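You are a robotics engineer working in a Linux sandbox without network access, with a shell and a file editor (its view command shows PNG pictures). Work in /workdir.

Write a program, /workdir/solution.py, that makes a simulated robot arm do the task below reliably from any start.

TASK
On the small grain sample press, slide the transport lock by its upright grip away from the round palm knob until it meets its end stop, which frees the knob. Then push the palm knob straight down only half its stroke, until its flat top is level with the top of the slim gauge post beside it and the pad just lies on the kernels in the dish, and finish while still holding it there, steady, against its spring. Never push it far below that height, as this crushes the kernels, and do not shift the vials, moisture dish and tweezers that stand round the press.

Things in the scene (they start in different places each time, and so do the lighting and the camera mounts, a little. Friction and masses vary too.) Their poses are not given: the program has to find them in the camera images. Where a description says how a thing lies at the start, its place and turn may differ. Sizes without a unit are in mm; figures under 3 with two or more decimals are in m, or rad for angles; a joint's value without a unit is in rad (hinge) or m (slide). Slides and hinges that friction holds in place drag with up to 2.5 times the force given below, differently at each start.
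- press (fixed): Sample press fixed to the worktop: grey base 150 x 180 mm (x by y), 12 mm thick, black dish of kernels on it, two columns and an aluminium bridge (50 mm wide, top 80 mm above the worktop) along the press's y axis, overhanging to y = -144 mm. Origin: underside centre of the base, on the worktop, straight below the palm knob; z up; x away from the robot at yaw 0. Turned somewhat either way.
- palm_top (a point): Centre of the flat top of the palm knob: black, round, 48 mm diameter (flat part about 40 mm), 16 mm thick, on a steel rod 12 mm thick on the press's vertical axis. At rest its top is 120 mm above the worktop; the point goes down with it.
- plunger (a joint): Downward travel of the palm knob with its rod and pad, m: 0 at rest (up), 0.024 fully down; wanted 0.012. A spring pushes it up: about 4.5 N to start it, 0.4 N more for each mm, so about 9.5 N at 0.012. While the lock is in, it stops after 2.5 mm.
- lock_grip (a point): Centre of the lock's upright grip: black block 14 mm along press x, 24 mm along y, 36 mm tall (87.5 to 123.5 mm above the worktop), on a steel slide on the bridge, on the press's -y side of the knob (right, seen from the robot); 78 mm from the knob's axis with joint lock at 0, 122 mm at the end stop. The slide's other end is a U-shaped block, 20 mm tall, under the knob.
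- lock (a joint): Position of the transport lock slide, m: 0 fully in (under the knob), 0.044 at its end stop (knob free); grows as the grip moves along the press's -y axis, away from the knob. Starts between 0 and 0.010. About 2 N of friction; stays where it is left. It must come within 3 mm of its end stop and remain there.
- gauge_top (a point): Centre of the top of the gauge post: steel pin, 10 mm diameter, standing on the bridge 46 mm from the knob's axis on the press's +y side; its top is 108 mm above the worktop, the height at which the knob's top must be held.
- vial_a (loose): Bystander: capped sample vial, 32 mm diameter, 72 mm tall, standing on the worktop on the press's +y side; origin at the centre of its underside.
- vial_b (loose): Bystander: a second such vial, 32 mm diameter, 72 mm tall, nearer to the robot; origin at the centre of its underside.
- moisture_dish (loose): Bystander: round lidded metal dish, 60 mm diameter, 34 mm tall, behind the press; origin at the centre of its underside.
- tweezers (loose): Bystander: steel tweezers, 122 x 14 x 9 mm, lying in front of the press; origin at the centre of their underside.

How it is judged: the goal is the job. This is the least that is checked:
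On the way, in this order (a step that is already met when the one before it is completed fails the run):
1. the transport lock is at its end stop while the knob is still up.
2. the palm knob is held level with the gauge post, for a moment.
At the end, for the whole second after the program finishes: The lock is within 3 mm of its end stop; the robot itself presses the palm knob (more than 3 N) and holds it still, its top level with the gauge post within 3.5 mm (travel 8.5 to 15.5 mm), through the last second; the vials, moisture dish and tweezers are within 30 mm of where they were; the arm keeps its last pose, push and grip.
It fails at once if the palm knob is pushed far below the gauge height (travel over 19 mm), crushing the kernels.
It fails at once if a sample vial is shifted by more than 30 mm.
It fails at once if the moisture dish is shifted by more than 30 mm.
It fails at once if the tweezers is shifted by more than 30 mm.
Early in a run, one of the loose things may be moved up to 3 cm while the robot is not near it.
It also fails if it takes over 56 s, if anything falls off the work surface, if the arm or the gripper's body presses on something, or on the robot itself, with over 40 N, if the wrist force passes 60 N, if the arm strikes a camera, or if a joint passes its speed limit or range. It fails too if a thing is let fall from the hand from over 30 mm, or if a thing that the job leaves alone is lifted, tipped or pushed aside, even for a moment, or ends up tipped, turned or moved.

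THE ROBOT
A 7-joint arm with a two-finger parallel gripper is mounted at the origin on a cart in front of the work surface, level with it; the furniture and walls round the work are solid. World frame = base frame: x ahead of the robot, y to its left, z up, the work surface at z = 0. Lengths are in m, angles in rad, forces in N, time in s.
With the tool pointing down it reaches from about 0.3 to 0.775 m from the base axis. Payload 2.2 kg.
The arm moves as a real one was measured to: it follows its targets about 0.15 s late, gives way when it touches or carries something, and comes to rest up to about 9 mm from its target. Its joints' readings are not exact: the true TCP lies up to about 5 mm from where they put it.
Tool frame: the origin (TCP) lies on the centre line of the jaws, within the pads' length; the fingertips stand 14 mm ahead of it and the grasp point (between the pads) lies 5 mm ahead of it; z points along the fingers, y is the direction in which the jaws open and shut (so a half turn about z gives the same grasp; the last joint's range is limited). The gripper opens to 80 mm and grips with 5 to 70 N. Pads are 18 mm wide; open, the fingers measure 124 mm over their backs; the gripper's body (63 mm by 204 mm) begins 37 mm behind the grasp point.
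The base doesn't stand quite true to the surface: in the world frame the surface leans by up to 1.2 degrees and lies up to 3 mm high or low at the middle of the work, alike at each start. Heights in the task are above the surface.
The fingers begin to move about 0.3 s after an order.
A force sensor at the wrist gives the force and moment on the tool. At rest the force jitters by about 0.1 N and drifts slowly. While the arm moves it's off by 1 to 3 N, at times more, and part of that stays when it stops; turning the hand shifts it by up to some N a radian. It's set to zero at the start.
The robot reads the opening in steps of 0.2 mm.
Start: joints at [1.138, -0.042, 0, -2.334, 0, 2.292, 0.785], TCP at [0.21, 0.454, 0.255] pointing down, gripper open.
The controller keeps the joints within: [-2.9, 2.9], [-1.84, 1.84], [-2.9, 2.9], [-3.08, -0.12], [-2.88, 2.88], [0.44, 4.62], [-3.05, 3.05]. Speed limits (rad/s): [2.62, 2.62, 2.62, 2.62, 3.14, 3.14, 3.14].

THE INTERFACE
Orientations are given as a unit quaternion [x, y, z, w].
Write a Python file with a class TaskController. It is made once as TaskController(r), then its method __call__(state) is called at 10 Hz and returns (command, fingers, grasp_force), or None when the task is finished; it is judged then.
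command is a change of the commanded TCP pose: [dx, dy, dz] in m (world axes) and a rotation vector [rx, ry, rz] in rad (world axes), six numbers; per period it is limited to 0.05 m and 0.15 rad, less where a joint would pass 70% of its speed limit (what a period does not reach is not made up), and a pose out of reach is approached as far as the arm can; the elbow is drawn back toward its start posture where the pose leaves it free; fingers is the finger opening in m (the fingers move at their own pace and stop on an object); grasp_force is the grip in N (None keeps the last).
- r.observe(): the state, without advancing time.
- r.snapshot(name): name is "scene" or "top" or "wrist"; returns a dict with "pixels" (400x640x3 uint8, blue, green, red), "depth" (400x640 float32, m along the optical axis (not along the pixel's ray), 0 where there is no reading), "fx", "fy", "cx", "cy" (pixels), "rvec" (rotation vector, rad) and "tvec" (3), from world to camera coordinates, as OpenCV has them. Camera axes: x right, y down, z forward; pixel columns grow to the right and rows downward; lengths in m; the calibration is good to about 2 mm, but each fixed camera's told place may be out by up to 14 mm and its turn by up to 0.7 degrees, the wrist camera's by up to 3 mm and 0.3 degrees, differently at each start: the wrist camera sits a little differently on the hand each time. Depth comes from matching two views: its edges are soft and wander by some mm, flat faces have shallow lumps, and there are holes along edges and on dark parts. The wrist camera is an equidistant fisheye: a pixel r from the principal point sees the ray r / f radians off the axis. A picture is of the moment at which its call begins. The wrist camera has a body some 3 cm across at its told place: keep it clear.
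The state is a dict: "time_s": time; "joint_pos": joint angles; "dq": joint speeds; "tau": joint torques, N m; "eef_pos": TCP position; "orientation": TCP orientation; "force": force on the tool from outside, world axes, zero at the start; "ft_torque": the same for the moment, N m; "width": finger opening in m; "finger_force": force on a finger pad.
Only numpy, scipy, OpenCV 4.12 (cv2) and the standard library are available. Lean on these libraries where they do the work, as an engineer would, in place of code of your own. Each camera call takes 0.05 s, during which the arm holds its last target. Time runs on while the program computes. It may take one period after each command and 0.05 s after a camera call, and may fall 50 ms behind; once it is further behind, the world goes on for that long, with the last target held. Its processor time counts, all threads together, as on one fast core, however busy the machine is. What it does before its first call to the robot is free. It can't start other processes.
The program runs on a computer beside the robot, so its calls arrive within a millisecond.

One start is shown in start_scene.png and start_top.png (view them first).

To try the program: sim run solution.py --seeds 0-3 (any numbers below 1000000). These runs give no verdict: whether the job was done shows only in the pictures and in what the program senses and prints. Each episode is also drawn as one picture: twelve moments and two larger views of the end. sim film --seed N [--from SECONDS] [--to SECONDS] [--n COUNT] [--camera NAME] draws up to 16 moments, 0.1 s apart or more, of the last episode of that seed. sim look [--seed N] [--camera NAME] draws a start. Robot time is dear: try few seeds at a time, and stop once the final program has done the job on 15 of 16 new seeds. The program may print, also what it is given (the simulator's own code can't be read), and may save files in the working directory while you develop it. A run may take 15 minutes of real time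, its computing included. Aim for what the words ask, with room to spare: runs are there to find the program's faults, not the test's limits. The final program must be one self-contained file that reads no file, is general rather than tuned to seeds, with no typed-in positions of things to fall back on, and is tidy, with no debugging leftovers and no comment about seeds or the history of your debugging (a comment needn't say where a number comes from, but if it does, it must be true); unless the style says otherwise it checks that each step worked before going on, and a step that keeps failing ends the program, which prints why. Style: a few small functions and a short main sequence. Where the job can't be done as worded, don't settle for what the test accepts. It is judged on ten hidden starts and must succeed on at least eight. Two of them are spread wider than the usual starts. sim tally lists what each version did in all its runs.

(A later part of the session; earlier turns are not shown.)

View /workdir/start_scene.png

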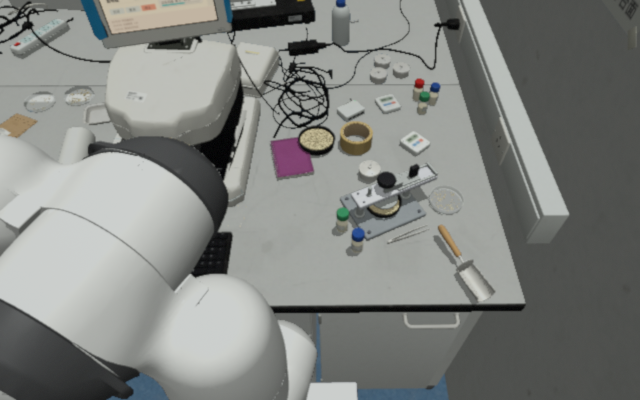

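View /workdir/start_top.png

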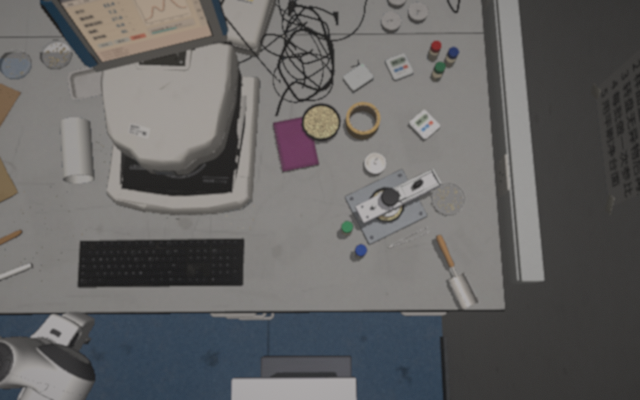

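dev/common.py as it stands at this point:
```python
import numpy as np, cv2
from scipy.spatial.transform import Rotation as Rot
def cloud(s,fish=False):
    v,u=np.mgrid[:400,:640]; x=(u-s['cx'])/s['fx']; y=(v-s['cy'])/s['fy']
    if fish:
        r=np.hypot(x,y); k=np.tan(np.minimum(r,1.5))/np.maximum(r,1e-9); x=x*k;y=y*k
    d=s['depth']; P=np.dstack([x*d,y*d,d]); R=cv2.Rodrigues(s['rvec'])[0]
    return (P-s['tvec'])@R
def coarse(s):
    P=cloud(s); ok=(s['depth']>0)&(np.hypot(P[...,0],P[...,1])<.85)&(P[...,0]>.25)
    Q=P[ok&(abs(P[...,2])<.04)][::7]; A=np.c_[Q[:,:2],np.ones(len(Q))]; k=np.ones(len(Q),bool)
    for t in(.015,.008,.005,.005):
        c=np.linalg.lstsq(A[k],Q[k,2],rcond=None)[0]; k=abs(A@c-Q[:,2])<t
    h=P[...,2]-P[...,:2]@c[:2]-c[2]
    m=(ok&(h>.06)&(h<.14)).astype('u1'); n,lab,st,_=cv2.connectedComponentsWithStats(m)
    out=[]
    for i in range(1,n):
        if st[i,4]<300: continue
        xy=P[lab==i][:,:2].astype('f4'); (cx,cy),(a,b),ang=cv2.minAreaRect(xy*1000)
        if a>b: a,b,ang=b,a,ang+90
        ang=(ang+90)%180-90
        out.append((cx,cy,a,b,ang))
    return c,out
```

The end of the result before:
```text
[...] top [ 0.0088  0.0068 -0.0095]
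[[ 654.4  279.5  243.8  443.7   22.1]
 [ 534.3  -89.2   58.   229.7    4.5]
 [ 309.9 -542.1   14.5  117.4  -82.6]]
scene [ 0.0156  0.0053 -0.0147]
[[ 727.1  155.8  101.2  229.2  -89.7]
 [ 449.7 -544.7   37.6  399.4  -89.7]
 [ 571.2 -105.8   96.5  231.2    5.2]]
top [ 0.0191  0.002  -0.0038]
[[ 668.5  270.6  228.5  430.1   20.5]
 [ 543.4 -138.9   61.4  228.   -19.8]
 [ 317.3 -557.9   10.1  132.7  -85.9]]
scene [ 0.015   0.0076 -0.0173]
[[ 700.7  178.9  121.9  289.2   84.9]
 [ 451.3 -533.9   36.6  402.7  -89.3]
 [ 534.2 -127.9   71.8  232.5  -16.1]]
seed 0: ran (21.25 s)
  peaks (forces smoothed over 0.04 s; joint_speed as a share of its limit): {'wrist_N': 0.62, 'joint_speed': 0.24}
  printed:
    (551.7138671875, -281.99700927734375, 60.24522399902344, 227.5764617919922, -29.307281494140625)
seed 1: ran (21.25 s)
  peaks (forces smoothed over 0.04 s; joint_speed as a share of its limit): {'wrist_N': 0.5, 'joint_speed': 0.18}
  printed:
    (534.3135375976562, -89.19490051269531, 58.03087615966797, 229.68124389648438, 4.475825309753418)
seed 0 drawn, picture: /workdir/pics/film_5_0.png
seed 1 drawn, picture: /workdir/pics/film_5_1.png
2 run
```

```bash
cd /workdir; cat > dev/t2.py <<'E'
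import sys,pickle,glob;sys.path.insert(0,'dev')
from common import *
np.set_printoptions(suppress=True,precision=1,linewidth=200)
for j,f in enumerate(sorted(glob.glob('data/ex1*'))):
    log,sn=pickle.load(open(f,'rb')); rows=[]
    for s,st in sn:
        P=cloud(s,1)
        h=cv2.applyColorMap(np.clip((P[...,2]+.02)/.16*255,0,255).astype('u1'),cv2.COLORMAP_TURBO);h[s['depth']==0]=0
        rows.append(np.hstack([s['pixels'],h]))
    cv2.imwrite('pics/w%d.png'%j,np.vstack(rows))
    if j==0:
      for l in log[::2]: print('%.1f'%l['time_s'],l['cmd']*1e3,(l['eef_pos']-l['cmd'])*1e3,l['force'])
E
python3 dev/t2.py
```

View /workdir/pics/w0.png

View /workdir/pics/w1.png

```text
0.0 [209.5 453.5 254.6] [0. 0. 0.] [0. 0. 0.]
0.2 [211.7 449.1 254.8] [-2.2  4.4 -0.2] [-0.   0.2 -0.1]
0.5 [218.3 436.1 255.1] [-5.4 13.6 -2.6] [-0.9  0.6  0.3]
0.7 [229.  414.8 255.7] [-5.8 22.1 -6. ] [-0.   0.8 -1.3]
0.8 [243.5 386.  256.5] [-7.4 28.1 -5.8] [-0.9 -0.1 -0.6]
1.1 [261.3 350.6 257.5] [-9.5 32.4 -5.4] [-1.7  0.1  1.5]
1.2 [281.9 309.7 258.7] [-10.5  35.7  -5.5] [-0.3  0.5  0.1]
1.4 [304.5 264.7 260. ] [-11.1  38.2  -5.5] [ 1.7  1.5 -0.7]
1.6 [328.5 216.9 261.3] [-11.5  39.5  -5.3] [-1.6  2.4 -0.7]
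1.9 [353.2 167.9 262.7] [-11.7  39.4  -5. ] [0.4 0.8 3.5]
2.0 [377.6 119.4 264. ] [-12.2  38.1  -4.6] [-0.7  0.3  0.6]
2.2 [401.   72.8 265.3] [-15.7  35.2  -4.6] [ 1.7  0.6 -1.4]
2.5 [422.7  29.6 266.6] [-18.4  32.5   0.4] [-1.1 -1.9  0.6]
2.6 [442.   -8.7 267.6] [-18.6  28.4   1.8] [-0.3  0.2  1.3]
2.9 [458.2 -40.9 268.5] [-16.3  22.8   1.3] [-0.2 -0.5  0. ]
3.0 [470.9 -66.  269.2] [-13.1  17.7   0.9] [-1.2 -1.8 -1.1]
3.2 [479.5 -83.2 269.7] [-9.4 11.9  0.5] [-0.4  0.8 -1.1]
3.5 [483.9 -92.  270. ] [-5.3  4.8 -0.2] [-1.  -0.2  0.7]
3.6 [484.5 -93.1 270. ] [-1.8  0.2 -0.4] [-0.8 -0.1 -0.7]
3.9 [484.5 -93.1 270. ] [-1.1  0.7 -0.6] [-1.   0.5 -0.6]
4.0 [484.5 -93.1 270. ] [-1.3  0.6 -0.3] [-1.2  0.4 -0.1]
4.2 [484.5 -93.1 270. ] [-1.3  0.5 -0.2] [-1.1  0.2 -0.3]
4.5 [484.5 -93.1 270. ] [-1.4  0.5 -0.3] [-1.3  0.3 -0.2]
4.7 [484.5 -93.1 268.3] [-1.4  0.4  1.4] [-1.3  0.1 -0.3]
4.9 [484.5 -93.1 255.6] [-1.8  0.4 11.4] [-1.2  0.1  0.6]
5.1 [484.5 -93.1 235. ] [-4.2  0.8 18.3] [-1.   0.6  0.4]
5.3 [484.5 -93.1 214.4] [-4.6  0.9 16.6] [-1.5 -0.7  0.5]
5.5 [484.5 -93.1 201.7] [-4.1  0.8  9.1] [-1.2 -0.5 -0.2]
5.7 [484.5 -93.1 200. ] [-3.2  0.5  1.1] [-1.4 -0.1 -0.6]
5.9 [484.5 -93.1 200. ] [-2.6  0.4  0.6] [-1.2  0.   0.1]
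6.1 [484.5 -93.1 200. ] [-2.6  0.4  0.6] [-1.2  0.   0.3]
6.3 [484.5 -93.1 200. ] [-2.6  0.4  0.6] [-1.2 -0.   0.1]
6.5 [484.5 -93.1 200. ] [-2.5  0.5  0.6] [-1.3 -0.   0.2]
6.8 [485.7 -93.  200. ] [-3.8  0.4  0.5] [-1.2  0.1  0.2]
7.0 [494.7 -92.3 200. ] [-11.9   0.3   0.9] [-1.9  0.2  0.1]
7.2 [509.4 -91.1 200. ] [-18.4   0.6   3.8] [-1.8  1.4  0.3]
7.3 [524. -90. 200.] [-17.6   0.5   3.8] [-2.4 -0.5  0.6]
7.5 [533.1 -89.3 200. ] [-11.3   0.4   1.9] [-1.4 -0.7  0.1]
7.8 [534.3 -89.2 200. ] [-3.7  0.2  0.4] [-1.  -0.6  0.8]
8.0 [534.3 -89.2 200. ] [-2.3 -0.2  0.1] [-0.9 -0.1  0.2]
8.2 [534.3 -89.2 200. ] [-2.3 -0.1  0. ] [-0.9 -0.1  0.3]
8.3 [534.3 -89.2 200. ] [-2.3 -0.   0. ] [-1.1 -0.1  0.2]
8.6 [534.3 -89.2 200. ] [-2.2  0.   0. ] [-1.   0.   0.3]
8.8 [533.6 -89.3 199.3] [-1.5  0.2  0.7] [-1.2 -0.   0.2]
9.0 [528.1 -89.7 193.8] [3.7 0.3 5.6] [-1.  -0.1  0.2]
9.2 [519.4 -90.4 185. ] [6.  0.4 7.6] [-0.2  0.3  1. ]
9.4 [510.6 -91.1 176.2] [4.5 0.6 6.7] [-1.4  0.3 -0.7]
9.6 [505.1 -91.5 170.7] [2.1 0.5 3.2] [-1.5  0.7  0.4]
9.8 [504.4 -91.5 170. ] [-0.9  0.4 -0.6] [-1.4 -0.3  0.6]
10.0 [504.4 -91.5 170. ] [-0.8  0.5 -0.9] [-1.1  0.  -0. ]
10.2 [504.4 -91.5 170. ] [-0.7  0.5 -0.8] [-1.1 -0.1  0.2]
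10.4 [504.4 -91.5 170. ] [-0.7  0.5 -0.9] [-1.1 -0.   0.1]
10.6 [504.4 -91.5 170. ] [-0.7  0.6 -0.9] [-1.  -0.1  0.1]
10.8 [504.4 -91.5 171. ] [-0.7  0.6 -1.9] [-1.1 -0.   0.1]
11.1 [504.4 -91.5 173. ] [-0.7  0.6 -3.9] [-1.1 -0.   0.1]
11.2 [504.4 -91.5 175. ] [-0.6  0.6 -5.7] [-0.9 -0.   0.1]
11.4 [504.4 -91.5 177. ] [-0.1  0.6 -6. ] [-0.9 -0.3 -0.2]
11.7 [504.4 -91.5 179. ] [ 0.6  0.5 -5.8] [-1.1 -0.4 -0. ]
11.8 [504.4 -91.5 181. ] [ 1.2  0.5 -6. ] [-1.4 -0.2  0.3]
12.1 [504.4 -91.5 183. ] [ 1.7  0.4 -6.2] [-0.7 -0.2 -0.1]
12.2 [504.4 -91.5 185. ] [ 2.3  0.4 -6.3] [-1.1  0.3  0. ]
12.4 [504.4 -91.5 185. ] [ 2.8  0.3 -4.7] [-1.1 -0.1  0.4]
12.7 [504.4 -91.5 185. ] [ 2.8  0.3 -4.6] [-1.1  0.1  0.3]
12.8 [504.4 -91.5 185. ] [ 2.8  0.3 -4.6] [-1.1  0.1  0.3]
13.1 [504.4 -91.5 185. ] [ 2.8  0.4 -4.6] [-1.2  0.   0.3]
13.2 [504.4 -91.5 183. ] [ 2.8  0.3 -2.6] [-1.1  0.1  0.3]
13.4 [504.4 -91.5 181. ] [ 2.7  0.4 -0.7] [-1.2 -0.3  0.3]
13.7 [504.4 -91.5 179. ] [1.6 0.6 0.3] [-0.8  0.  -0.1]
13.8 [504.4 -91.5 177. ] [0.5 0.8 1.4] [-0.7  0.3 -0.5]
14.1 [504.4 -91.5 175. ] [-0.6  0.9  2.4] [-0.9 -0.2  0.2]
14.2 [504.4 -91.5 173. ] [-1.6  1.1  3.4] [-0.9 -0.1  0.6]
14.4 [504.4 -91.5 171. ] [-2.3  1.3  3.7] [-1.6  0.5 -0.2]
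14.7 [504.4 -91.5 170. ] [-3.   1.3  2.7] [-0.9 -0.   0.1]
14.8 [504.4 -91.5 170. ] [-3.2  1.4  2. ] [-0.9  0.1  0.3]
15.1 [504.4 -91.5 170. ] [-3.2  1.4  2. ] [-1.   0.2  0.1]
15.2 [504.4 -91.5 170. ] [-3.2  1.4  2. ] [-1.   0.1  0.1]
15.4 [504.4 -90.5 170. ] [-3.2  0.4  2. ] [-1.  -0.1  0.2]
15.7 [504.4 -88.5 170. ] [-2.9 -0.3  2. ] [-1.3 -0.1 -0.2]
15.8 [504.4 -86.5 170. ] [-2.6 -0.5  2. ] [-1.3 -0.   0.1]
16.1 [504.4 -84.5 170. ] [-2.4 -0.9  2. ] [-1.4 -0.3 -0.1]
16.2 [504.4 -82.5 170. ] [-2.3 -1.2  1.8] [-1.2  0.  -0.2]
16.4 [504.4 -80.5 170. ] [-2.2 -1.5  1.6] [-1.  -0.1  0. ]
16.6 [504.4 -78.5 170. ] [-2.2 -1.9  1.4] [-1.1 -0.1  0.2]
16.9 [504.4 -76.5 170. ] [-2.1 -2.2  1.2] [-1.  -0.1 -0.2]
17.1 [504.4 -76.5 170. ] [-2.1 -0.8  1.1] [-1.1 -0.1  0.1]
17.2 [504.4 -76.5 170. ] [-2.  -0.8  1.1] [-1.1 -0.1  0. ]
17.4 [504.4 -76.5 170. ] [-2.  -0.8  1.1] [-1.2 -0.   0.2]
17.6 [504.4 -76.5 170. ] [-2.  -0.8  1.1] [-1.1 -0.2  0. ]
17.9 [504.4 -78.5 170. ] [-2.   1.2  1.1] [-1.  -0.   0.2]
18.1 [504.4 -80.5 170. ] [-1.9  3.2  1.1] [-1.1  0.   0.2]
18.2 [504.4 -82.5 170. ] [-2.   4.1  1.2] [-0.9 -0.1  0.5]
18.4 [504.4 -84.5 170. ] [-2.3  3.9  1.2] [-1.4  0.1  0.2]
18.6 [504.4 -86.5 170. ] [-2.5  4.2  1.2] [-1.   0.1 -0.1]
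18.9 [504.4 -88.5 170. ] [-2.7  4.4  1.3] [-0.7  0.3  0.2]
19.1 [504.4 -90.5 170. ] [-3.   4.5  1.3] [-1.  -0.  -0.2]
19.2 [504.4 -91.5 170. ] [-3.2  3.7  1.3] [-0.6 -0.3  0.3]
19.4 [504.4 -91.5 170. ] [-3.3  3.1  1.3] [-0.7 -0.1  0. ]
19.6 [504.4 -91.5 170. ] [-3.3  3.1  1.3] [-0.8  0.  -0.1]
19.9 [504.4 -91.5 170. ] [-3.3  3.1  1.3] [-0.8 -0.1 -0. ]
```

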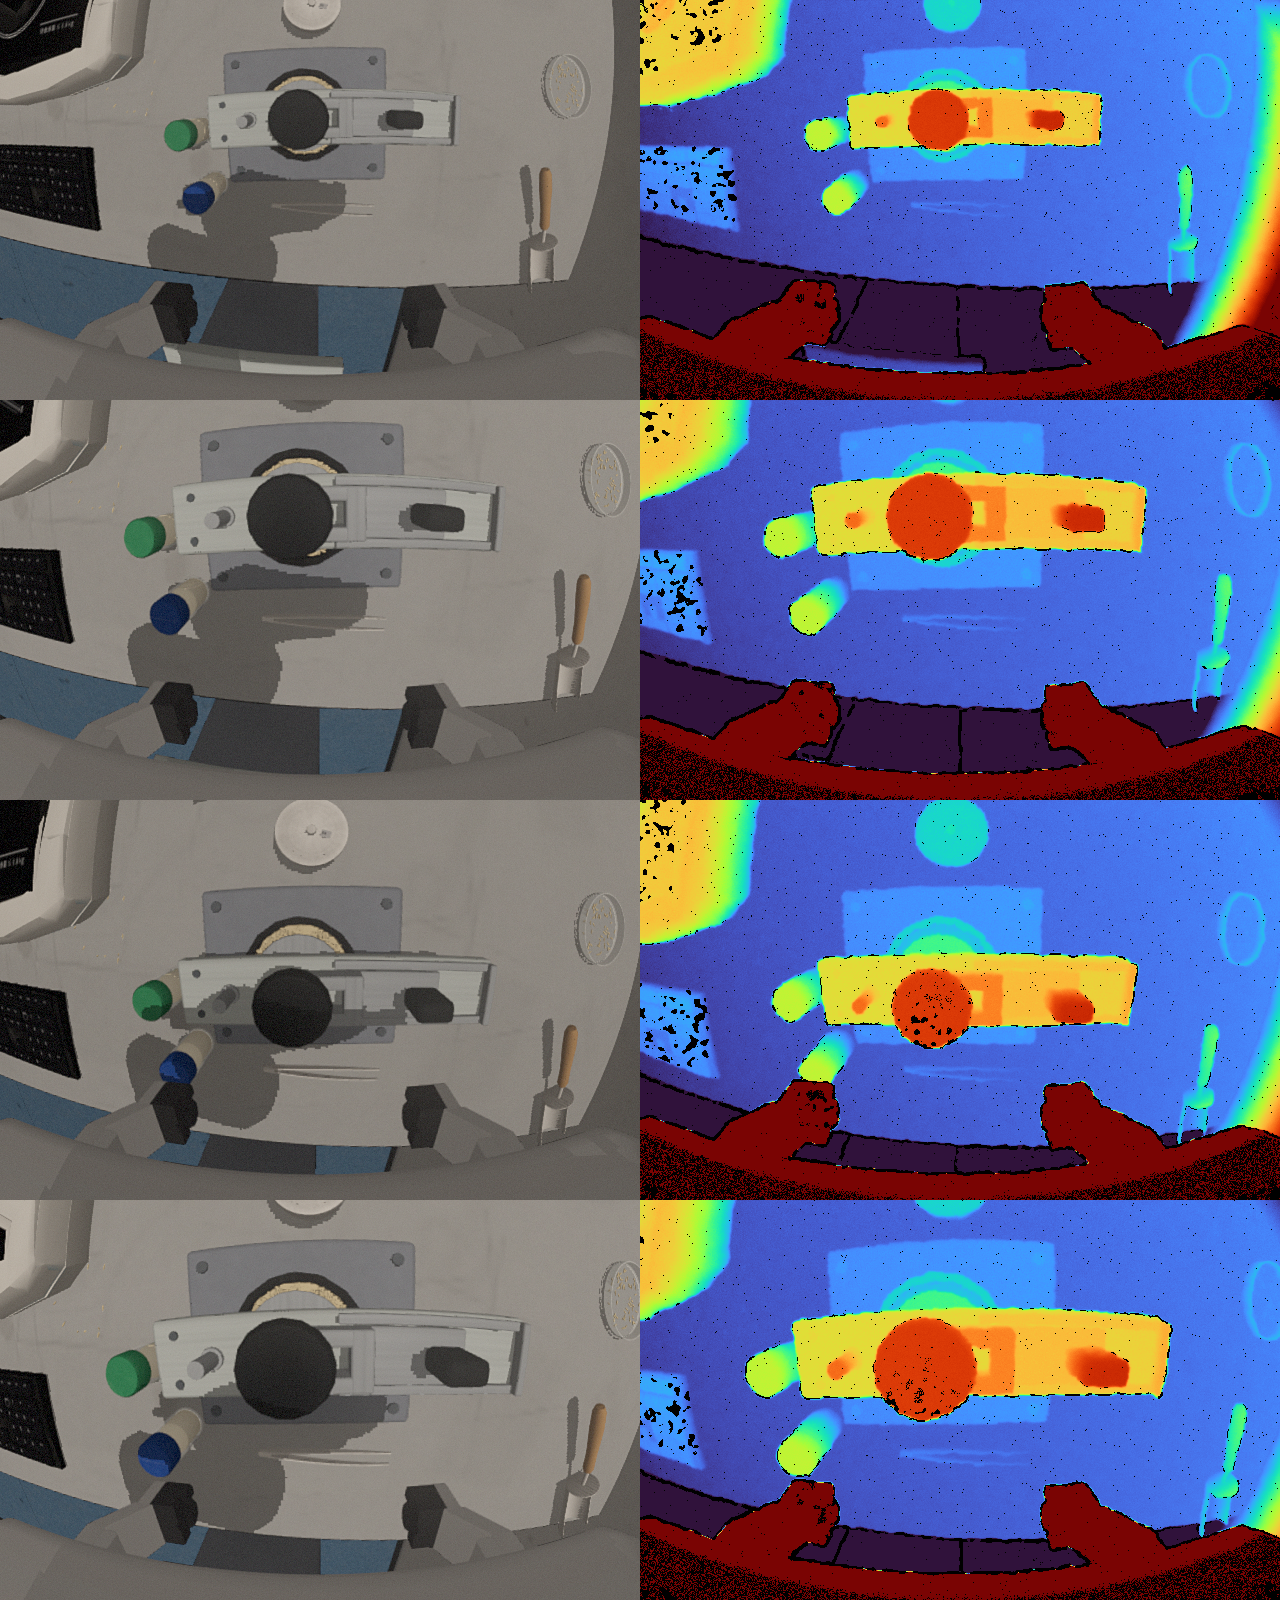

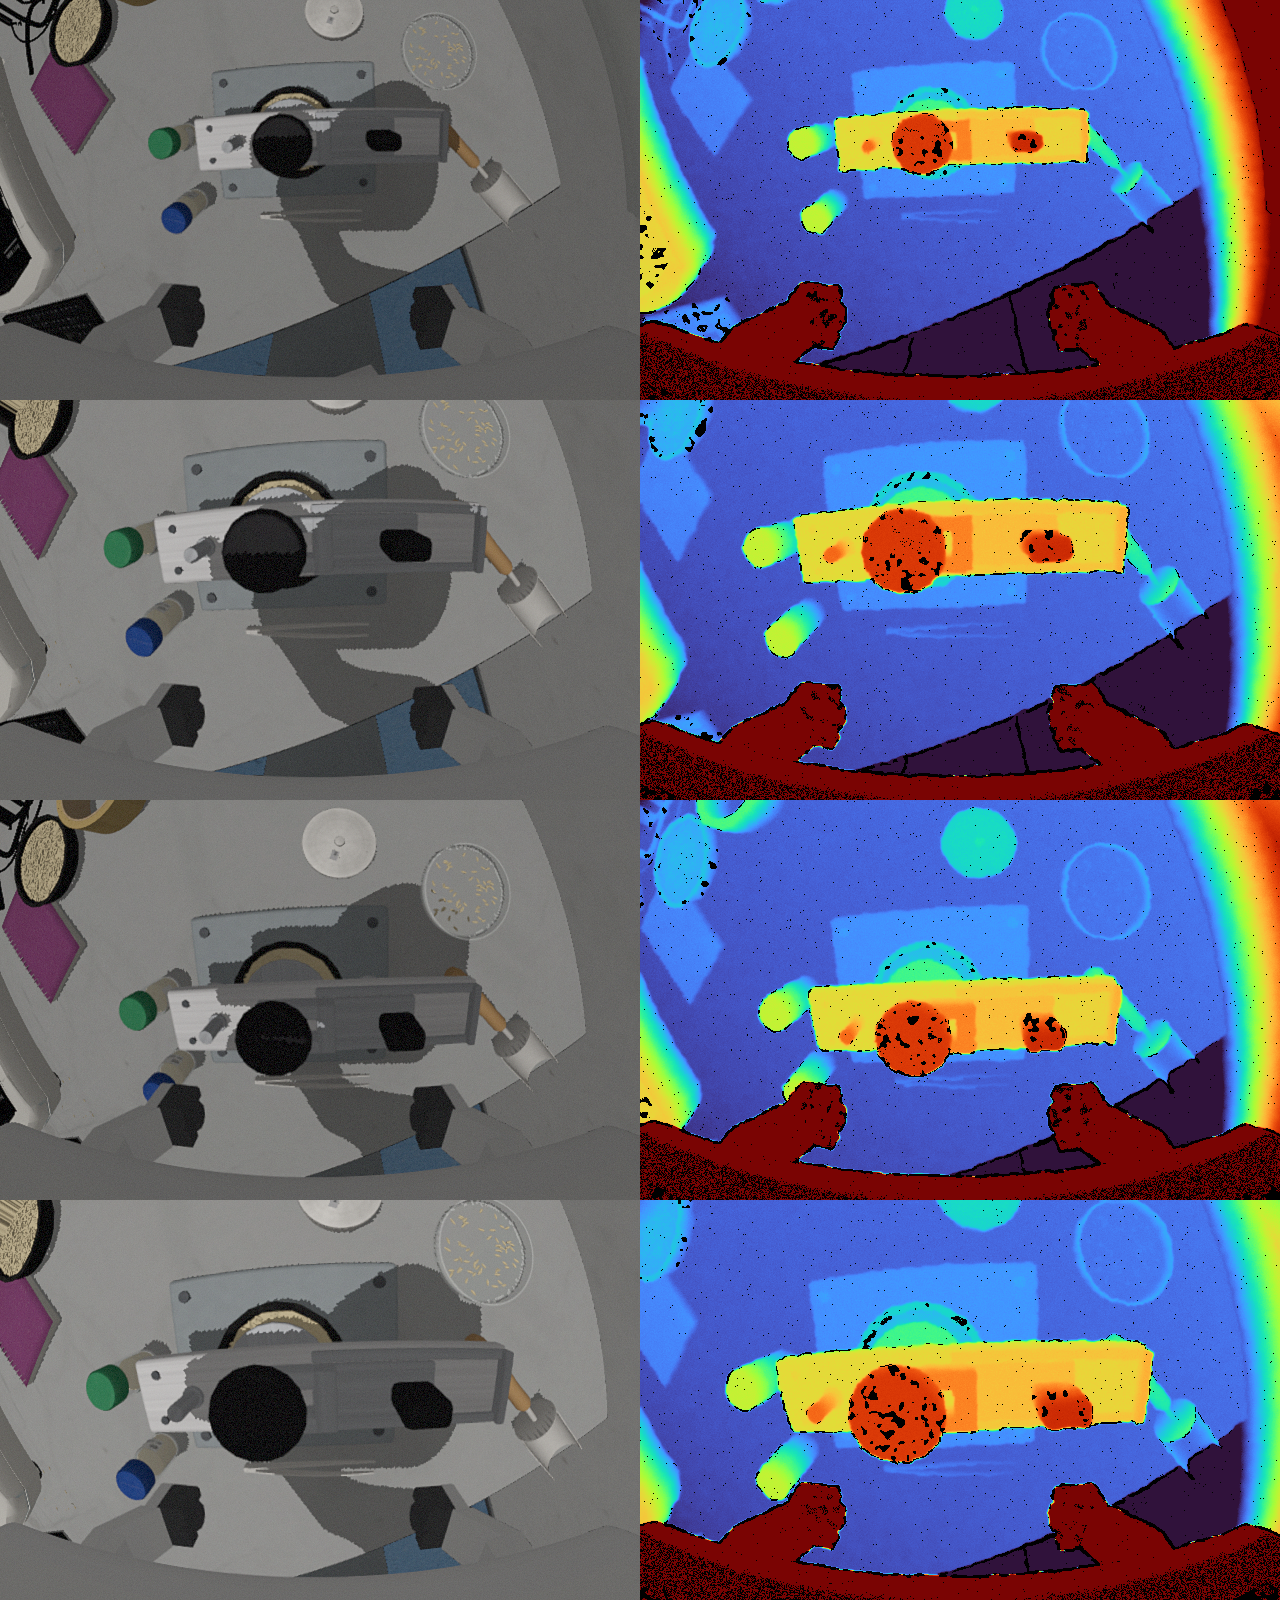

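```bash
cd /workdir; cat > dev/t3.py <<'E'
import sys,pickle,glob;sys.path.insert(0,'dev')
from common import *
np.set_printoptions(suppress=True,precision=1,linewidth=200)
def fit(Q):
    A=np.c_[Q[:,:2],np.ones(len(Q))]; k=np.ones(len(Q),bool)
    for t in(.015,.008,.004,.002,.002):
        c=np.linalg.lstsq(A[k],Q[k,2],rcond=None)[0]; k=abs(A@c-Q[:,2])<t
    return c,(A@c-Q[:,2])[k].std()
ims=[]
for j,f in enumerate(sorted(glob.glob('data/ex1*'))):
    log,sn=pickle.load(open(f,'rb'))
    for s,st in sn:
        P=cloud(s,1); ok=s['depth']>0
        hi=ok&(P[...,2]>.105)&(P[...,2]<.135)&(np.linalg.norm(P[...,:2]-st['eef_pos'][:2],axis=2)<.15); m=np.median(P[hi],0)
        near=ok&(np.linalg.norm(P[...,:2]-m[:2],axis=2)<.2)
        c,sd=fit(P[near&(abs(P[...,2])<.03)]); h=P[...,2]-P[...,:2]@c[:2]-c[2]
        n,lab,stt,_=cv2.connectedComponentsWithStats((near&(h>.112)&(h<.14)).astype('u1'))
        print('plane',c*1e3,'sd %.2f'%(sd*1e3))
        for i in np.argsort(-stt[1:,4])[:2]+1:
            Q=P[lab==i]; print('   ',np.median(Q,0)*1e3,'h %.1f'%(np.median(h[lab==i])*1e3),np.round(np.hstack(cv2.minAreaRect((Q[:,:2]*1e3).astype('f4'))),1))
        n,lab,stt,_=cv2.connectedComponentsWithStats((near&(h>.077)&(h<.14)).astype('u1')); i=np.argmax(stt[1:,4])+1
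        Q=P[lab==i];r=cv2.minAreaRect((Q[:,:2]*1e3).astype('f4'));print('    bridge',np.round(np.hstack(r),1))
        a=np.radians(r[2] if r[1][0]<r[1][1] else r[2]-90); ex=np.array([np.cos(a),np.sin(a)]);ey=np.array([-ex[1],ex[0]])
        k=near&(h>.06)&(h<.14); d=P[k][:,:2]*1e3-r[0]; x=d@ex;y=d@ey;hh=h[k]*1e3
        im=np.full((260,1000,3),255,'u1'); q=(abs(x)<5)&(abs(y)<124); im[np.clip(((130-hh[q])*4).astype(int),0,259),(500-y[q]*4).astype(int)]=0
        for z in(80,100,108,120,123.5): im[int((130-z)*4),::3]=(0,0,255)
        ims.append(im)
cv2.imwrite('pics/a.png',np.hstack([np.vstack(ims[:4]),np.vstack(ims[4:])]))
E
python3 dev/t3.py
```

View /workdir/pics/a.png

```text
plane [  9.  -22.6  -8.4] sd 0.78
    [539.  -82.6 117.7] h 119.5 [538.6 -82.4  44.5  45.1  89.8]
    [ 546.5 -163.9  122.5] h 122.3 [ 546.2 -167.    14.5   26.2    4.1]
    bridge [ 539.3 -114.8   53.8  231.1    5.1]
plane [  9.1 -19.5  -8.5] sd 0.72
    [539.7 -80.6 117.5] h 119.5 [539.  -79.7  45.3  45.8   9.2]
    [ 546.8 -160.5  121.8] h 122.1 [ 546.5 -164.1   14.7   27.1    6.6]
    bridge [ 541.7 -112.7   55.4  235.     7.2]
plane [  9.5 -19.8  -8.7] sd 0.73
    [542.8 -80.8 117.5] h 119.4 [539.1 -79.8  45.1  46.5  39.9]
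    [ 548.8 -160.9  121.7] h 121.9 [ 546.5 -165.    16.5   27.8    3. ]
    bridge [ 533.8 -114.4   67.1  233.5    5.3]
plane [  9.5 -18.2  -8.7] sd 0.71
    [541.9 -80.2 117.3] h 119.4 [538.8 -79.   45.1  46.6  48.9]
    [ 548.  -159.   121.5] h 122.0 [ 546.6 -164.2   15.7   28.5    1.4]
    bridge [ 535.8 -113.4   62.8  236.7    5.5]
plane [  5.1 -20.9 -10.3] sd 0.81
    [ 552.4 -256.3  117.8] h 119.9 [ 551.2 -255.2   45.9   44.3   78.1]
    [ 516.8 -325.5  121.7] h 122.6 [ 514.6 -327.8   25.5   15.5   64.9]
    bridge [ 535.8 -283.6  232.2   51.9   63.8]
plane [  6.4 -19.  -10.5] sd 0.78
    [ 553.9 -255.9  117.9] h 119.9 [ 552.4 -252.8   46.7   46.1   66.7]
    [ 518.3 -323.2  121.7] h 122.6 [ 515.5 -325.3   28.1   16.2   65.6]
    bridge [ 533.  -280.4  234.5   60.1   63.7]
plane [  5.4 -19.4 -10.3] sd 0.78
    [ 553.6 -257.4  117.6] h 119.9 [ 552.  -254.2   46.    46.8   68.2]
    [ 519.2 -325.1  121.2] h 122.4 [ 515.3 -325.6   26.3   17.7   61.5]
    bridge [ 530.3 -279.6  234.6   67.2   63.7]
plane [  6.5 -18.6 -10.5] sd 0.77
    [ 554.3 -256.9  117.7] h 119.9 [ 551.9 -252.4   47.4   46.7   79.7]
    [ 520.1 -323.4  121.2] h 122.3 [ 515.4 -324.9   27.1   17.1   65.7]
    bridge [ 529.5 -278.7  237.    69.7   64.2]
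```

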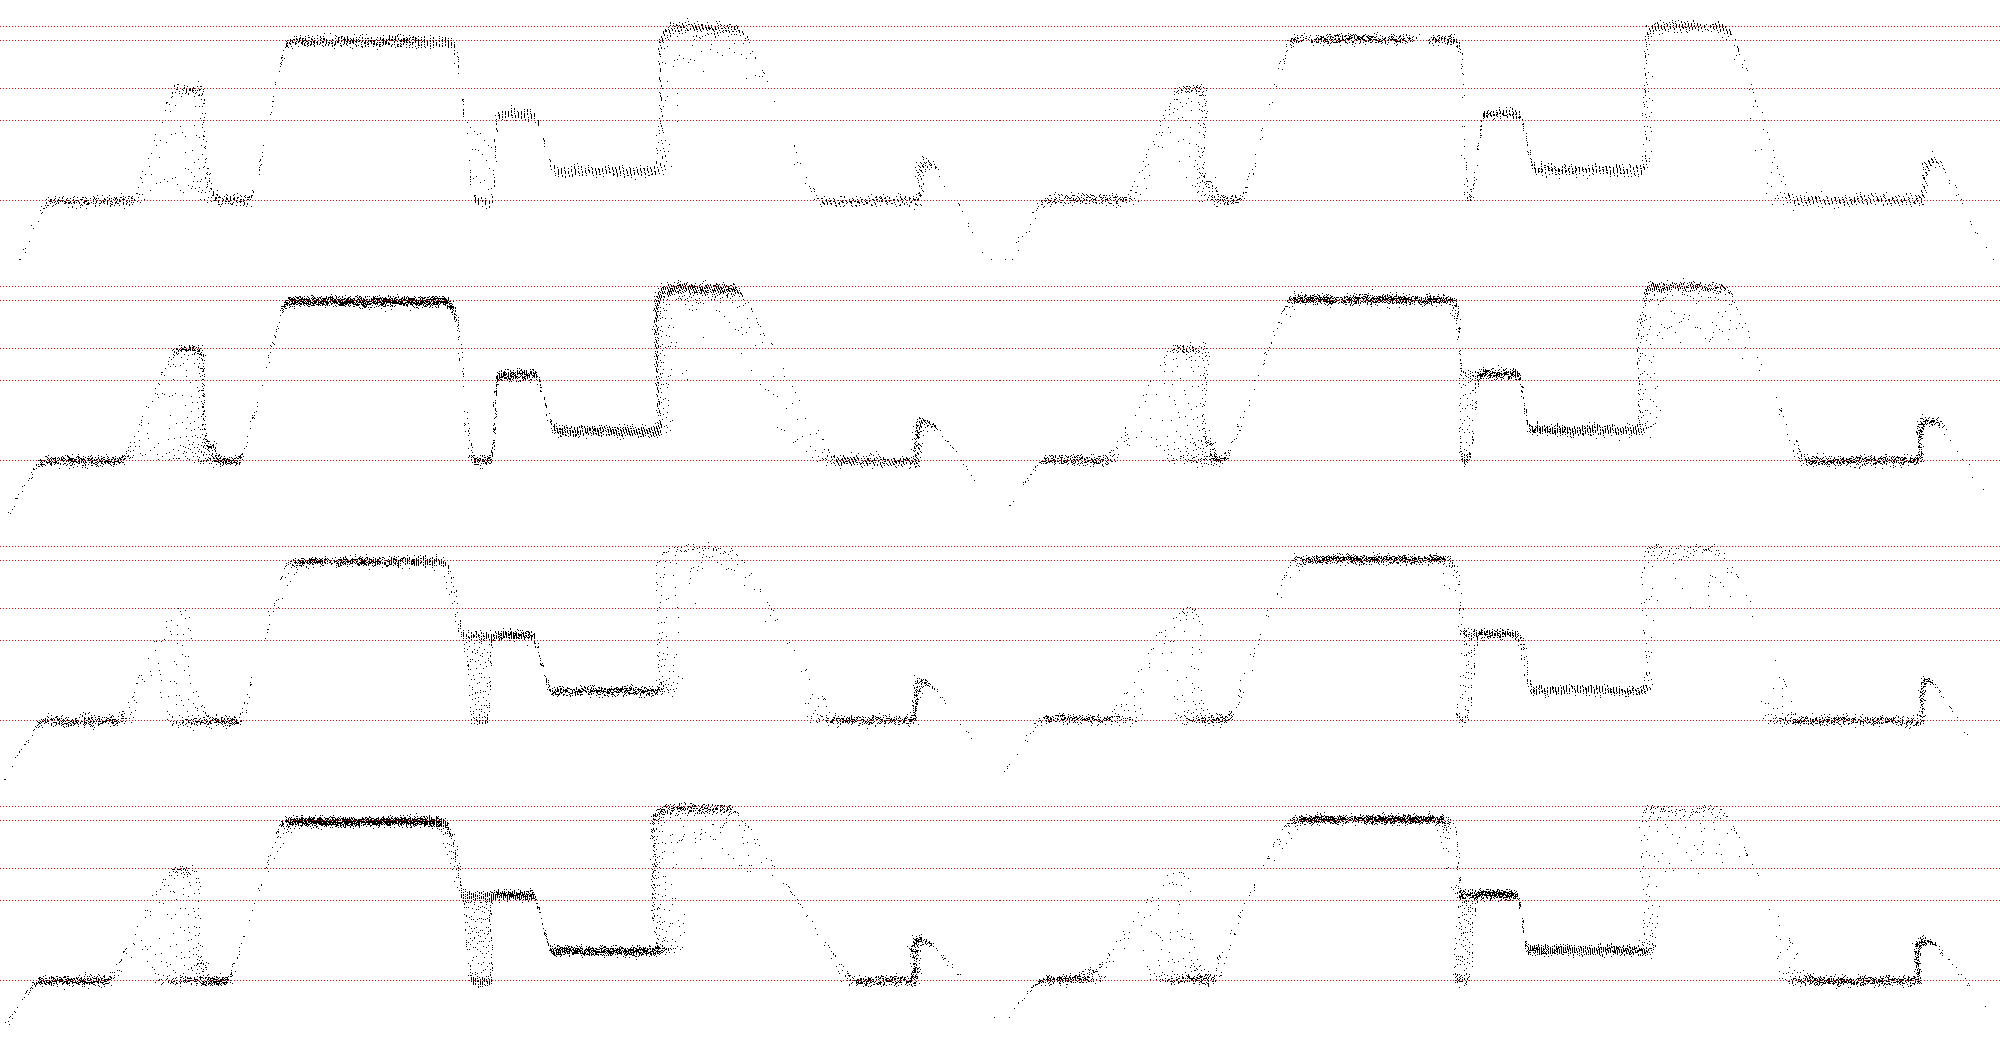

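```bash
cd /workdir; cat > solution.py <<'E'
"""Grain sample press: slide the transport lock open, then hold the palm knob at gauge height.

The top camera finds the bridge roughly; the wrist camera then finds the knob and the lock's
grip, and checks both results. Lengths are in m, forces in N.
"""
from collections import namedtuple

import cv2
import numpy as np
from scipy.spatial.transform import Rotation

# The press, in its own frame.
BRIDGE_SIZE, BRIDGE_Y, BRIDGE_TOP = (0.050, 0.224), -0.032, 0.080
KNOB_DIAMETER, KNOB_TOP = 0.048, 0.120
GRIP_SIZE, GRIP_TOP = (0.014, 0.024), 0.1235
GRIP_IN, LOCK_STROKE = 0.078, 0.044
GAUGE_Y, GAUGE_TOP = 0.046, 0.108
HALF_STROKE = KNOB_TOP - GAUGE_TOP

# The robot.
PERIOD = 0.1
TIP = 0.014                  # fingertips ahead of the TCP
CAMERA_AHEAD = 0.060         # about how far the wrist camera sits along the tool's x axis
GRASP_FORCE = 25.0
JAW_GAP = 0.044              # passes the grip and clears the knob by 10 mm each
TRAVEL_HEIGHT = 0.150        # fingertip height that clears the whole press

END_STOP_FORCE = 12.0        # the lock's friction is 5 N at most
TOUCH_FORCE = 2.5            # the knob only starts to move at 4.5 N
JAM_FORCE = 16.0             # the spring gives 9.5 N at gauge height
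ATTEMPTS = 3


class StepFailed(Exception):
    """A step did not work; the message says why."""


class Frame(namedtuple("Frame", "origin rot")):
    """A frame that lies on the worktop, z up."""

    def world(self, points):
        return np.asarray(points) @ self.rot.as_matrix().T + self.origin

    def local(self, points):
        return (points - self.origin) @ self.rot.as_matrix()

    def moved(self, x, y, yaw=0.0):
        return Frame(self.world([x, y, 0.0]), self.rot * Rotation.from_euler("z", yaw))


# ---------------------------------------------------------------- seeing

class View:
    """One camera picture, with its depth as world points (NaN where there is no reading)."""

    def __init__(self, robot, name):
        self.shot = shot = robot.snapshot(name)
        self.fisheye = name == "wrist"
        self.rot = cv2.Rodrigues(shot["rvec"])[0]
        depth = np.where(shot["depth"] > 0, shot["depth"], np.nan)
        v, u = np.indices(depth.shape)
        x, y = (u - shot["cx"]) / shot["fx"], (v - shot["cy"]) / shot["fy"]
        angle = np.maximum(np.hypot(x, y), 1e-9)
        scale = depth * np.tan(angle) / angle if self.fisheye else depth
        self.points = (np.dstack([x * scale, y * scale, depth]) - shot["tvec"]) @ self.rot

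    def level(self, frame, radius):
        """The frame, laid on the worktop as seen within the radius."""
        p = frame.local(self.points[::4, ::4].reshape(-1, 3))
        p = p[(np.hypot(p[:, 0], p[:, 1]) < radius) & (np.abs(p[:, 2]) < 0.05)]
        if len(p) < 300:
            raise StepFailed("the worktop is not in view")
        design = np.c_[p[:, :2], np.ones(len(p))]
        plane = np.array([0.0, 0.0, np.median(p[:, 2])])
        for band in (0.010, 0.006, 0.004, 0.003, 0.003):
            on = np.abs(design @ plane - p[:, 2]) < band
            plane = np.linalg.lstsq(design[on], p[on, 2], rcond=None)[0]
        tilt = Rotation.from_rotvec([plane[1], -plane[0], 0.0])
        return Frame(frame.world([0.0, 0.0, plane[2]]), frame.rot * tilt)

    def plan(self, frame, xs, ys, z):
        """Height and brightness seen through each cell of a grid at height z in the frame."""
        x, y = np.meshgrid(xs, ys, indexing="ij")
        p = frame.world(np.dstack([x, y, np.full_like(x, z)])) @ self.rot.T + self.shot["tvec"]
        off_axis = np.maximum(np.hypot(p[..., 0], p[..., 1]), 1e-9)
        scale = np.arctan2(off_axis, p[..., 2]) / off_axis if self.fisheye else 1 / p[..., 2]
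        u = np.float32(p[..., 0] * scale * self.shot["fx"] + self.shot["cx"])
        v = np.float32(p[..., 1] * scale * self.shot["fy"] + self.shot["cy"])
        height = np.float32((self.points - frame.origin) @ frame.rot.apply([0, 0, 1]))
        grey = cv2.cvtColor(self.shot["pixels"], cv2.COLOR_BGR2GRAY)
        return (cv2.remap(height, u, v, cv2.INTER_NEAREST, borderValue=np.nan),
                cv2.remap(grey, u, v, cv2.INTER_LINEAR, borderValue=255))


def match(raised, low, step, size, rim, yaw=0.0):
    """Score (0..1) per cell for a raised box (two sizes) or disc (one) with a low rim round it."""
    n = int((np.linalg.norm(size) / 2 + 1.5 * rim) / step) + 1
    i, j = np.mgrid[-n:n + 1, -n:n + 1] * step
    x, y = i * np.cos(yaw) + j * np.sin(yaw), j * np.cos(yaw) - i * np.sin(yaw)
    if np.isscalar(size):
        outside = np.hypot(x, y) - size / 2
    else:
        outside = np.maximum(np.abs(x) - size[0] / 2, np.abs(y) - size[1] / 2)

    def share(image, mask):
        return cv2.filter2D(np.float32(image), -1, np.float32(mask / mask.sum()),
                            borderType=cv2.BORDER_CONSTANT)

    return share(raised, outside < 0) * share(low, (outside >= 0) & (outside < rim))


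def peak(score, xs, ys):
    """Best score and where it lies, averaged over near ties."""
    i, j = np.nonzero(score >= score.max() - 0.01)
    return score.max(), np.array([xs[i].mean(), ys[j].mean()])


def find_bridge(view):
    """Rough press frame, from a fixed camera's view of the whole reachable worktop."""
    table = view.level(Frame(np.zeros(3), Rotation.identity()), 0.85)
    step = 0.005
    xs, ys = np.arange(0.2, 0.9, step), np.arange(-0.7, 0.7, step)
    height, _ = view.plan(table, xs, ys, BRIDGE_TOP)
    raised, low = (height > 0.06) & (height < 0.14), (height < 0.06) | np.isnan(height)
    score, centre, yaw = max(
        ((*peak(match(raised, low, step, BRIDGE_SIZE, 0.025, yaw), xs, ys), yaw)
         for yaw in np.radians(np.arange(-72, 73, 4))), key=lambda found: found[0])
    if score < 0.65:
        raise StepFailed("the press's bridge is not in view")
    return table.moved(*centre, yaw).moved(0.0, -BRIDGE_Y)


def find_black_top(view, frame, xs, ys, top, size):
    """Centre of a black part's top face; dark pixels without depth may belong to it."""
    height, grey = view.plan(frame, xs, ys, top)
    dark_hole = np.isnan(height) & (grey < 0.5 * np.median(grey))
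    raised = (np.abs(height - top) < 0.005) + 0.9 * dark_hole
    return peak(match(raised, 1.0 - raised, xs[1] - xs[0], size, 0.005), xs, ys)


def find_press(view, guess):
    """Exact press frame and the lock's position, from a wrist view from above."""
    frame = view.level(guess, 0.2)
    span = np.arange(-0.085, 0.085, 0.0005)
    score, knob = find_black_top(view, frame, span, span, KNOB_TOP, KNOB_DIAMETER - 0.002)
    if score < 0.5:
        raise StepFailed("the palm knob is not in view")
    frame = frame.moved(*knob)
    xs, ys = np.arange(-0.04, 0.04, 0.0005), np.arange(-0.16, -0.045, 0.0005)
    score, grip = find_black_top(view, frame, xs, ys, GRIP_TOP, GRIP_SIZE)
    if score < 0.4:
        raise StepFailed("the lock's grip is not in view")
    return frame.moved(0.0, 0.0, np.arctan2(grip[0], -grip[1])), np.hypot(*grip) - GRIP_IN


def knob_above_gauge(view, press):
    """Height of the knob's top over the gauge post's top, or None if either gives no depth."""
    p = press.local(view.points.reshape(-1, 3))
    p = p[np.abs(p[:, 2] - GAUGE_TOP) < 0.015]
    knob = p[(np.hypot(p[:, 0], p[:, 1]) < 0.019) & (p[:, 0] > 0.012), 2]
    gauge = p[np.hypot(p[:, 0], p[:, 1] - GAUGE_Y) < 0.004, 2]
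    if min(len(knob), len(gauge)) < 30:
        return None
    return np.median(knob) - np.median(gauge)


# ---------------------------------------------------------------- moving

class Arm:
    """Motions, as generators that yield one command per period.

    Places are those of the fingertips, in a given frame; the tool points down that frame's z.
    """

    def __init__(self, state):
        self.state = state
        self.target = np.array(state["eef_pos"])
        self.rot = Rotation.from_quat(state["orientation"])
        self.opening = JAW_GAP

    def tip(self, frame):
        return frame.local(self.state["eef_pos"]) - [0.0, 0.0, TIP]

    def force(self, frame):
        return frame.rot.inv().apply(self.state["force"])

    def step(self, shift=(0.0, 0.0, 0.0), turn=(0.0, 0.0, 0.0)):
        self.target = self.target + shift
        self.rot = Rotation.from_rotvec(turn) * self.rot
        return np.r_[shift, turn], self.opening, GRASP_FORCE

    def rest(self, frame, seconds):
        """Keep still; returns the mean force over the last three periods."""
        forces = []
        for _ in range(round(seconds / PERIOD)):
            yield self.step()
            forces.append(self.force(frame))
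        return np.mean(forces[-3:], axis=0)

    def move(self, frame, place, speed=0.12):
        """Go smoothly and straight to a place in free space."""
        shift = frame.world(np.add(place, [0.0, 0.0, TIP])) - self.target
        turn = (frame.rot * Rotation.from_euler("x", np.pi) * self.rot.inv()).as_rotvec()
        seconds = max(np.linalg.norm(shift) / speed, np.linalg.norm(turn) / 0.6, 0.5)
        for share in np.diff(-np.cos(np.linspace(0, np.pi, int(seconds / PERIOD) + 2))) / 2:
            yield self.step(shift * share, turn * share)
        yield from self.rest(frame, 0.4)

    def creep(self, frame, line, axis, speed):
        """One period along a frame axis, steering the other two back onto a line's point."""
        shift = np.clip(0.25 * (line - self.tip(frame)), -0.001, 0.001)
        shift[axis] = speed * PERIOD
        return self.step(frame.rot.apply(shift))

    def align(self, frame, place):
        """Move, then work off the few mm by which joint friction stops the arm short."""
        yield from self.move(frame, place)
        for _ in range(12):
            error = place - self.tip(frame)
            if np.abs(error).max() < 0.001:
                break
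            yield self.step(frame.rot.apply(0.3 * error))

    def fingers(self, frame, opening):
        """Set the opening and wait until the fingers have stopped; returns their width."""
        self.opening = opening
        yield from self.rest(frame, 0.5)
        for _ in range(20):
            width = self.state["width"]
            yield from self.rest(frame, 0.2)
            if abs(self.state["width"] - width) < 0.0003:
                break
        return self.state["width"]

    def lift(self, frame):
        x, y, _ = frame.local(self.target)
        yield from self.move(frame, [x, y, TRAVEL_HEIGHT], speed=0.07)


# ---------------------------------------------------------------- the job

def survey(robot, arm, press, height=0.19):
    """Look down on the press from between knob and grip; returns its frame and the lock."""
    yield from arm.move(press, [-CAMERA_AHEAD, -0.065, height], speed=0.18)
    return find_press(View(robot, "wrist"), press)


def locate(robot, arm, camera):
    press = find_bridge(View(robot, camera))
    press, _ = yield from survey(robot, arm, press, height=0.24)
    return (yield from survey(robot, arm, press))


def take_grip(arm, press, lock):
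    """Come down over the lock's grip, jaws along the slide, and close on it."""
    place = np.array([0.0, -GRIP_IN - lock, GRIP_TOP + 0.015])
    arm.opening = JAW_GAP
    yield from arm.align(press, place)
    free = yield from arm.rest(press, 0.3)
    while arm.tip(press)[2] > GRIP_TOP - 0.015:
        if np.linalg.norm(arm.force(press) - free) > 7.0:
            raise StepFailed("the fingers met something on the way down to the grip")
        yield arm.creep(press, place, 2, -0.025)
    free = yield from arm.rest(press, 0.4)
    width = yield from arm.fingers(press, 0.0)
    if abs(width - GRIP_SIZE[1]) > 0.004:
        raise StepFailed(f"the fingers closed to {width * 1000:.0f} mm, not on the grip")
    return free


def slide_lock(arm, press, lock):
    """Draw the lock away from the knob until its end stop is felt."""
    free = yield from take_grip(arm, press, lock)
    start = arm.tip(press)
    stop_y = start[1] - (LOCK_STROKE - lock)
    while (arm.force(press) - free)[1] < END_STOP_FORCE:
        left = arm.tip(press)[1] - stop_y
        if left < -0.012:
            raise StepFailed("the lock's end stop was not felt")
        yield arm.creep(press, start, 1, -0.025 if left > 0.008 else -0.010)
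    # Ease off, but keep a little pull so that the lock stays against its stop.
    for _ in range(20):
        if (arm.force(press) - free)[1] < 0.6 * END_STOP_FORCE:
            break
        yield arm.step(press.rot.apply([0.0, 0.001, 0.0]))


def unlock(robot, arm, press, lock):
    """Slide the lock, let go and look; returns the press's frame once the lock is at its stop."""
    for _ in range(ATTEMPTS):
        try:
            yield from slide_lock(arm, press, lock)
        except StepFailed as why:
            print(f"Lock: {why}.")
        yield from arm.fingers(press, JAW_GAP)
        yield from arm.lift(press)
        press, lock = yield from survey(robot, arm, press)
        print(f"Lock seen at {lock * 1000:.1f} mm.")
        if lock > LOCK_STROKE - 0.002:
            return press
    raise StepFailed("the lock does not reach its end stop")


def touch_knob(arm, press):
    """Bring the shut fingertips down on the knob; returns their height and the free force."""
    place = np.array([0.0, 0.0, KNOB_TOP + 0.012])
    arm.opening = 0.0
    yield from arm.move(press, [0.0, 0.0, TRAVEL_HEIGHT])
    yield from arm.align(press, place)
    free = (yield from arm.rest(press, 0.4))[2]
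    while arm.force(press)[2] - free < TOUCH_FORCE:
        if arm.tip(press)[2] < KNOB_TOP - 0.008:
            raise StepFailed("the knob was not felt where it was seen")
        yield arm.creep(press, place, 2, -0.008)
    return arm.tip(press)[2], free


def push_to(arm, press, height, free):
    """Push until the fingertips rest at the height, slowing down as they near it."""
    for _ in range(80):
        error = arm.tip(press)[2] - height
        if abs(error) < 0.0003:
            return (yield from arm.rest(press, 0.6))[2] - free
        if arm.force(press)[2] - free > JAM_FORCE:
            raise StepFailed("the knob is blocked")
        speed = np.sign(error) * np.clip(2.0 * abs(error), 0.002, 0.010)
        yield arm.step(press.rot.apply([0.0, 0.0, -speed * PERIOD]))
    raise StepFailed("the knob does not reach the gauge's height")


def hold_knob(robot, arm, press):
    top, free = yield from touch_knob(arm, press)
    force = yield from push_to(arm, press, top - HALF_STROKE, free)
    for _ in range(3):
        over = knob_above_gauge(View(robot, "wrist"), press)
        print(top, top - arm.tip(press)[2], force, over)
        yield from arm.rest(press, 0.5)


def job(robot, arm):
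    press, lock = yield from locate(robot, arm, "top")
    press = yield from unlock(robot, arm, press, lock)
    yield from hold_knob(robot, arm, press)


class TaskController:
    def __init__(self, r):
        self.arm = Arm(r.observe())
        self.commands = job(r, self.arm)

    def __call__(self, state):
        self.arm.state = state
        try:
            return next(self.commands, None)
        except StepFailed as why:
            print(f"Giving up: {why}.")
            return None
E
cat > dev/t4.py <<'E'
import sys,pickle,glob,time;sys.path.insert(0,'.')
import solution as S, numpy as np
np.set_printoptions(suppress=True,precision=1,linewidth=200)
class R:
    def __init__(s,d): s.d=d
    def snapshot(s,n): return s.d[n]
op=S.peak; sc=[]
def pk(*a):
    r=op(*a); sc.append(round(float(r[0]),2)); return r
S.peak=pk
def show(f): return f.origin*1e3,f.rot.as_euler('zyx',degrees=True)
F=[]
for f in sorted(glob.glob('data/start*')):
    d=pickle.load(open(f,'rb'))
    for n in('scene','top'):
        sc.clear();t=time.process_time();fr=S.find_bridge(S.View(R(d),n));print(n,*show(fr),max(sc),sorted(sc)[18],time.process_time()-t)
    F.append(fr)
    P=S.View(R(d),'top').points; k=(P[...,1]<-.4)&(P[...,0]>.3)&(P[...,0]<.7)
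    for z in(.05,.1,.15,.2,.25,.3): print('  wall',z,np.percentile(P[k&(abs(P[...,2]-z)<.02)][:,1],98).round(3),end='')
    print()
for f in sorted(glob.glob('data/ex1*')):
    log,sn=pickle.load(open(f,'rb'))
    g=min(F,key=lambda g:np.linalg.norm(g.origin-sn[0][1]['eef_pos']*[1,1,0]))
    for s,st in sn:
        sc.clear();t=time.process_time();fr,l=S.find_press(S.View(R({'wrist':s}),'wrist'),g);print(*show(fr),'%.1f'%(l*1e3),sc,time.process_time()-t)
E
python3 dev/t4.py
```

```text
scene [ 540.  -251.8    2.6] [-28.   -0.4   0.3] 0.82 0.4 0.36042753699999985
top [ 560.  -251.7    1.2] [-28.   -0.5  -0.1] 0.87 0.49 0.3374737240000001
  wall 0.05 -0.401  wall 0.1 -0.535  wall 0.15 -0.515  wall 0.2 -0.5  wall 0.25 -0.499  wall 0.3 -0.555
scene [542.7 -73.1  -7. ] [ 4.  -0.8  0.3] 0.83 0.39 0.31051810000000013
top [532.7 -58.1  -5.7] [ 4.  -0.5  0.3] 0.88 0.45 0.30333218900000025
  wall 0.05 -0.52  wall 0.1 -0.507  wall 0.15 -0.489  wall 0.2 -0.48  wall 0.25 -0.483  wall 0.3 -0.538
scene [533.8 -94.3 -10.2] [-16.   -0.7   0.4] 0.83 0.41 0.29151503300000003
top [ 550.9 -109.9    6.3] [-20.   -0.8   0. ] 0.87 0.46 0.28101280799999984
  wall 0.05 -0.402  wall 0.1 -0.534  wall 0.15 -0.513  wall 0.2 -0.497  wall 0.25 -0.495  wall 0.3 -0.517
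[540.  -85.2  -1.6] [ 5.2 -0.5 -1.3] 4.1 [0.89, 0.81] 0.09340695300000013
[539.7 -82.6  -2. ] [ 5.9 -0.5 -1.1] 3.3 [0.9, 0.83] 0.0931533120000001
[541.8 -82.8  -1.9] [ 5.5 -0.5 -1.1] 3.4 [0.91, 0.85] 0.08607810000000038
[540.8 -81.7  -2. ] [ 5.8 -0.5 -1. ] 2.7 [0.9, 0.84] 0.0795468989999999
[ 551.3 -259.    -2. ] [-26.2  -0.3  -1.2] -0.5 [0.9, 0.85] 0.08758550500000029
[ 552.8 -257.    -2. ] [-26.1  -0.4  -1.1] -1.0 [0.91, 0.83] 0.11761970500000007
[ 553.5 -258.    -2.2] [-25.8  -0.3  -1.1] -0.9 [0.91, 0.8] 0.10024896399999994
[ 553.5 -256.9   -2.1] [-25.9  -0.4  -1.1] -1.7 [0.91, 0.84] 0.08376075800000038
```

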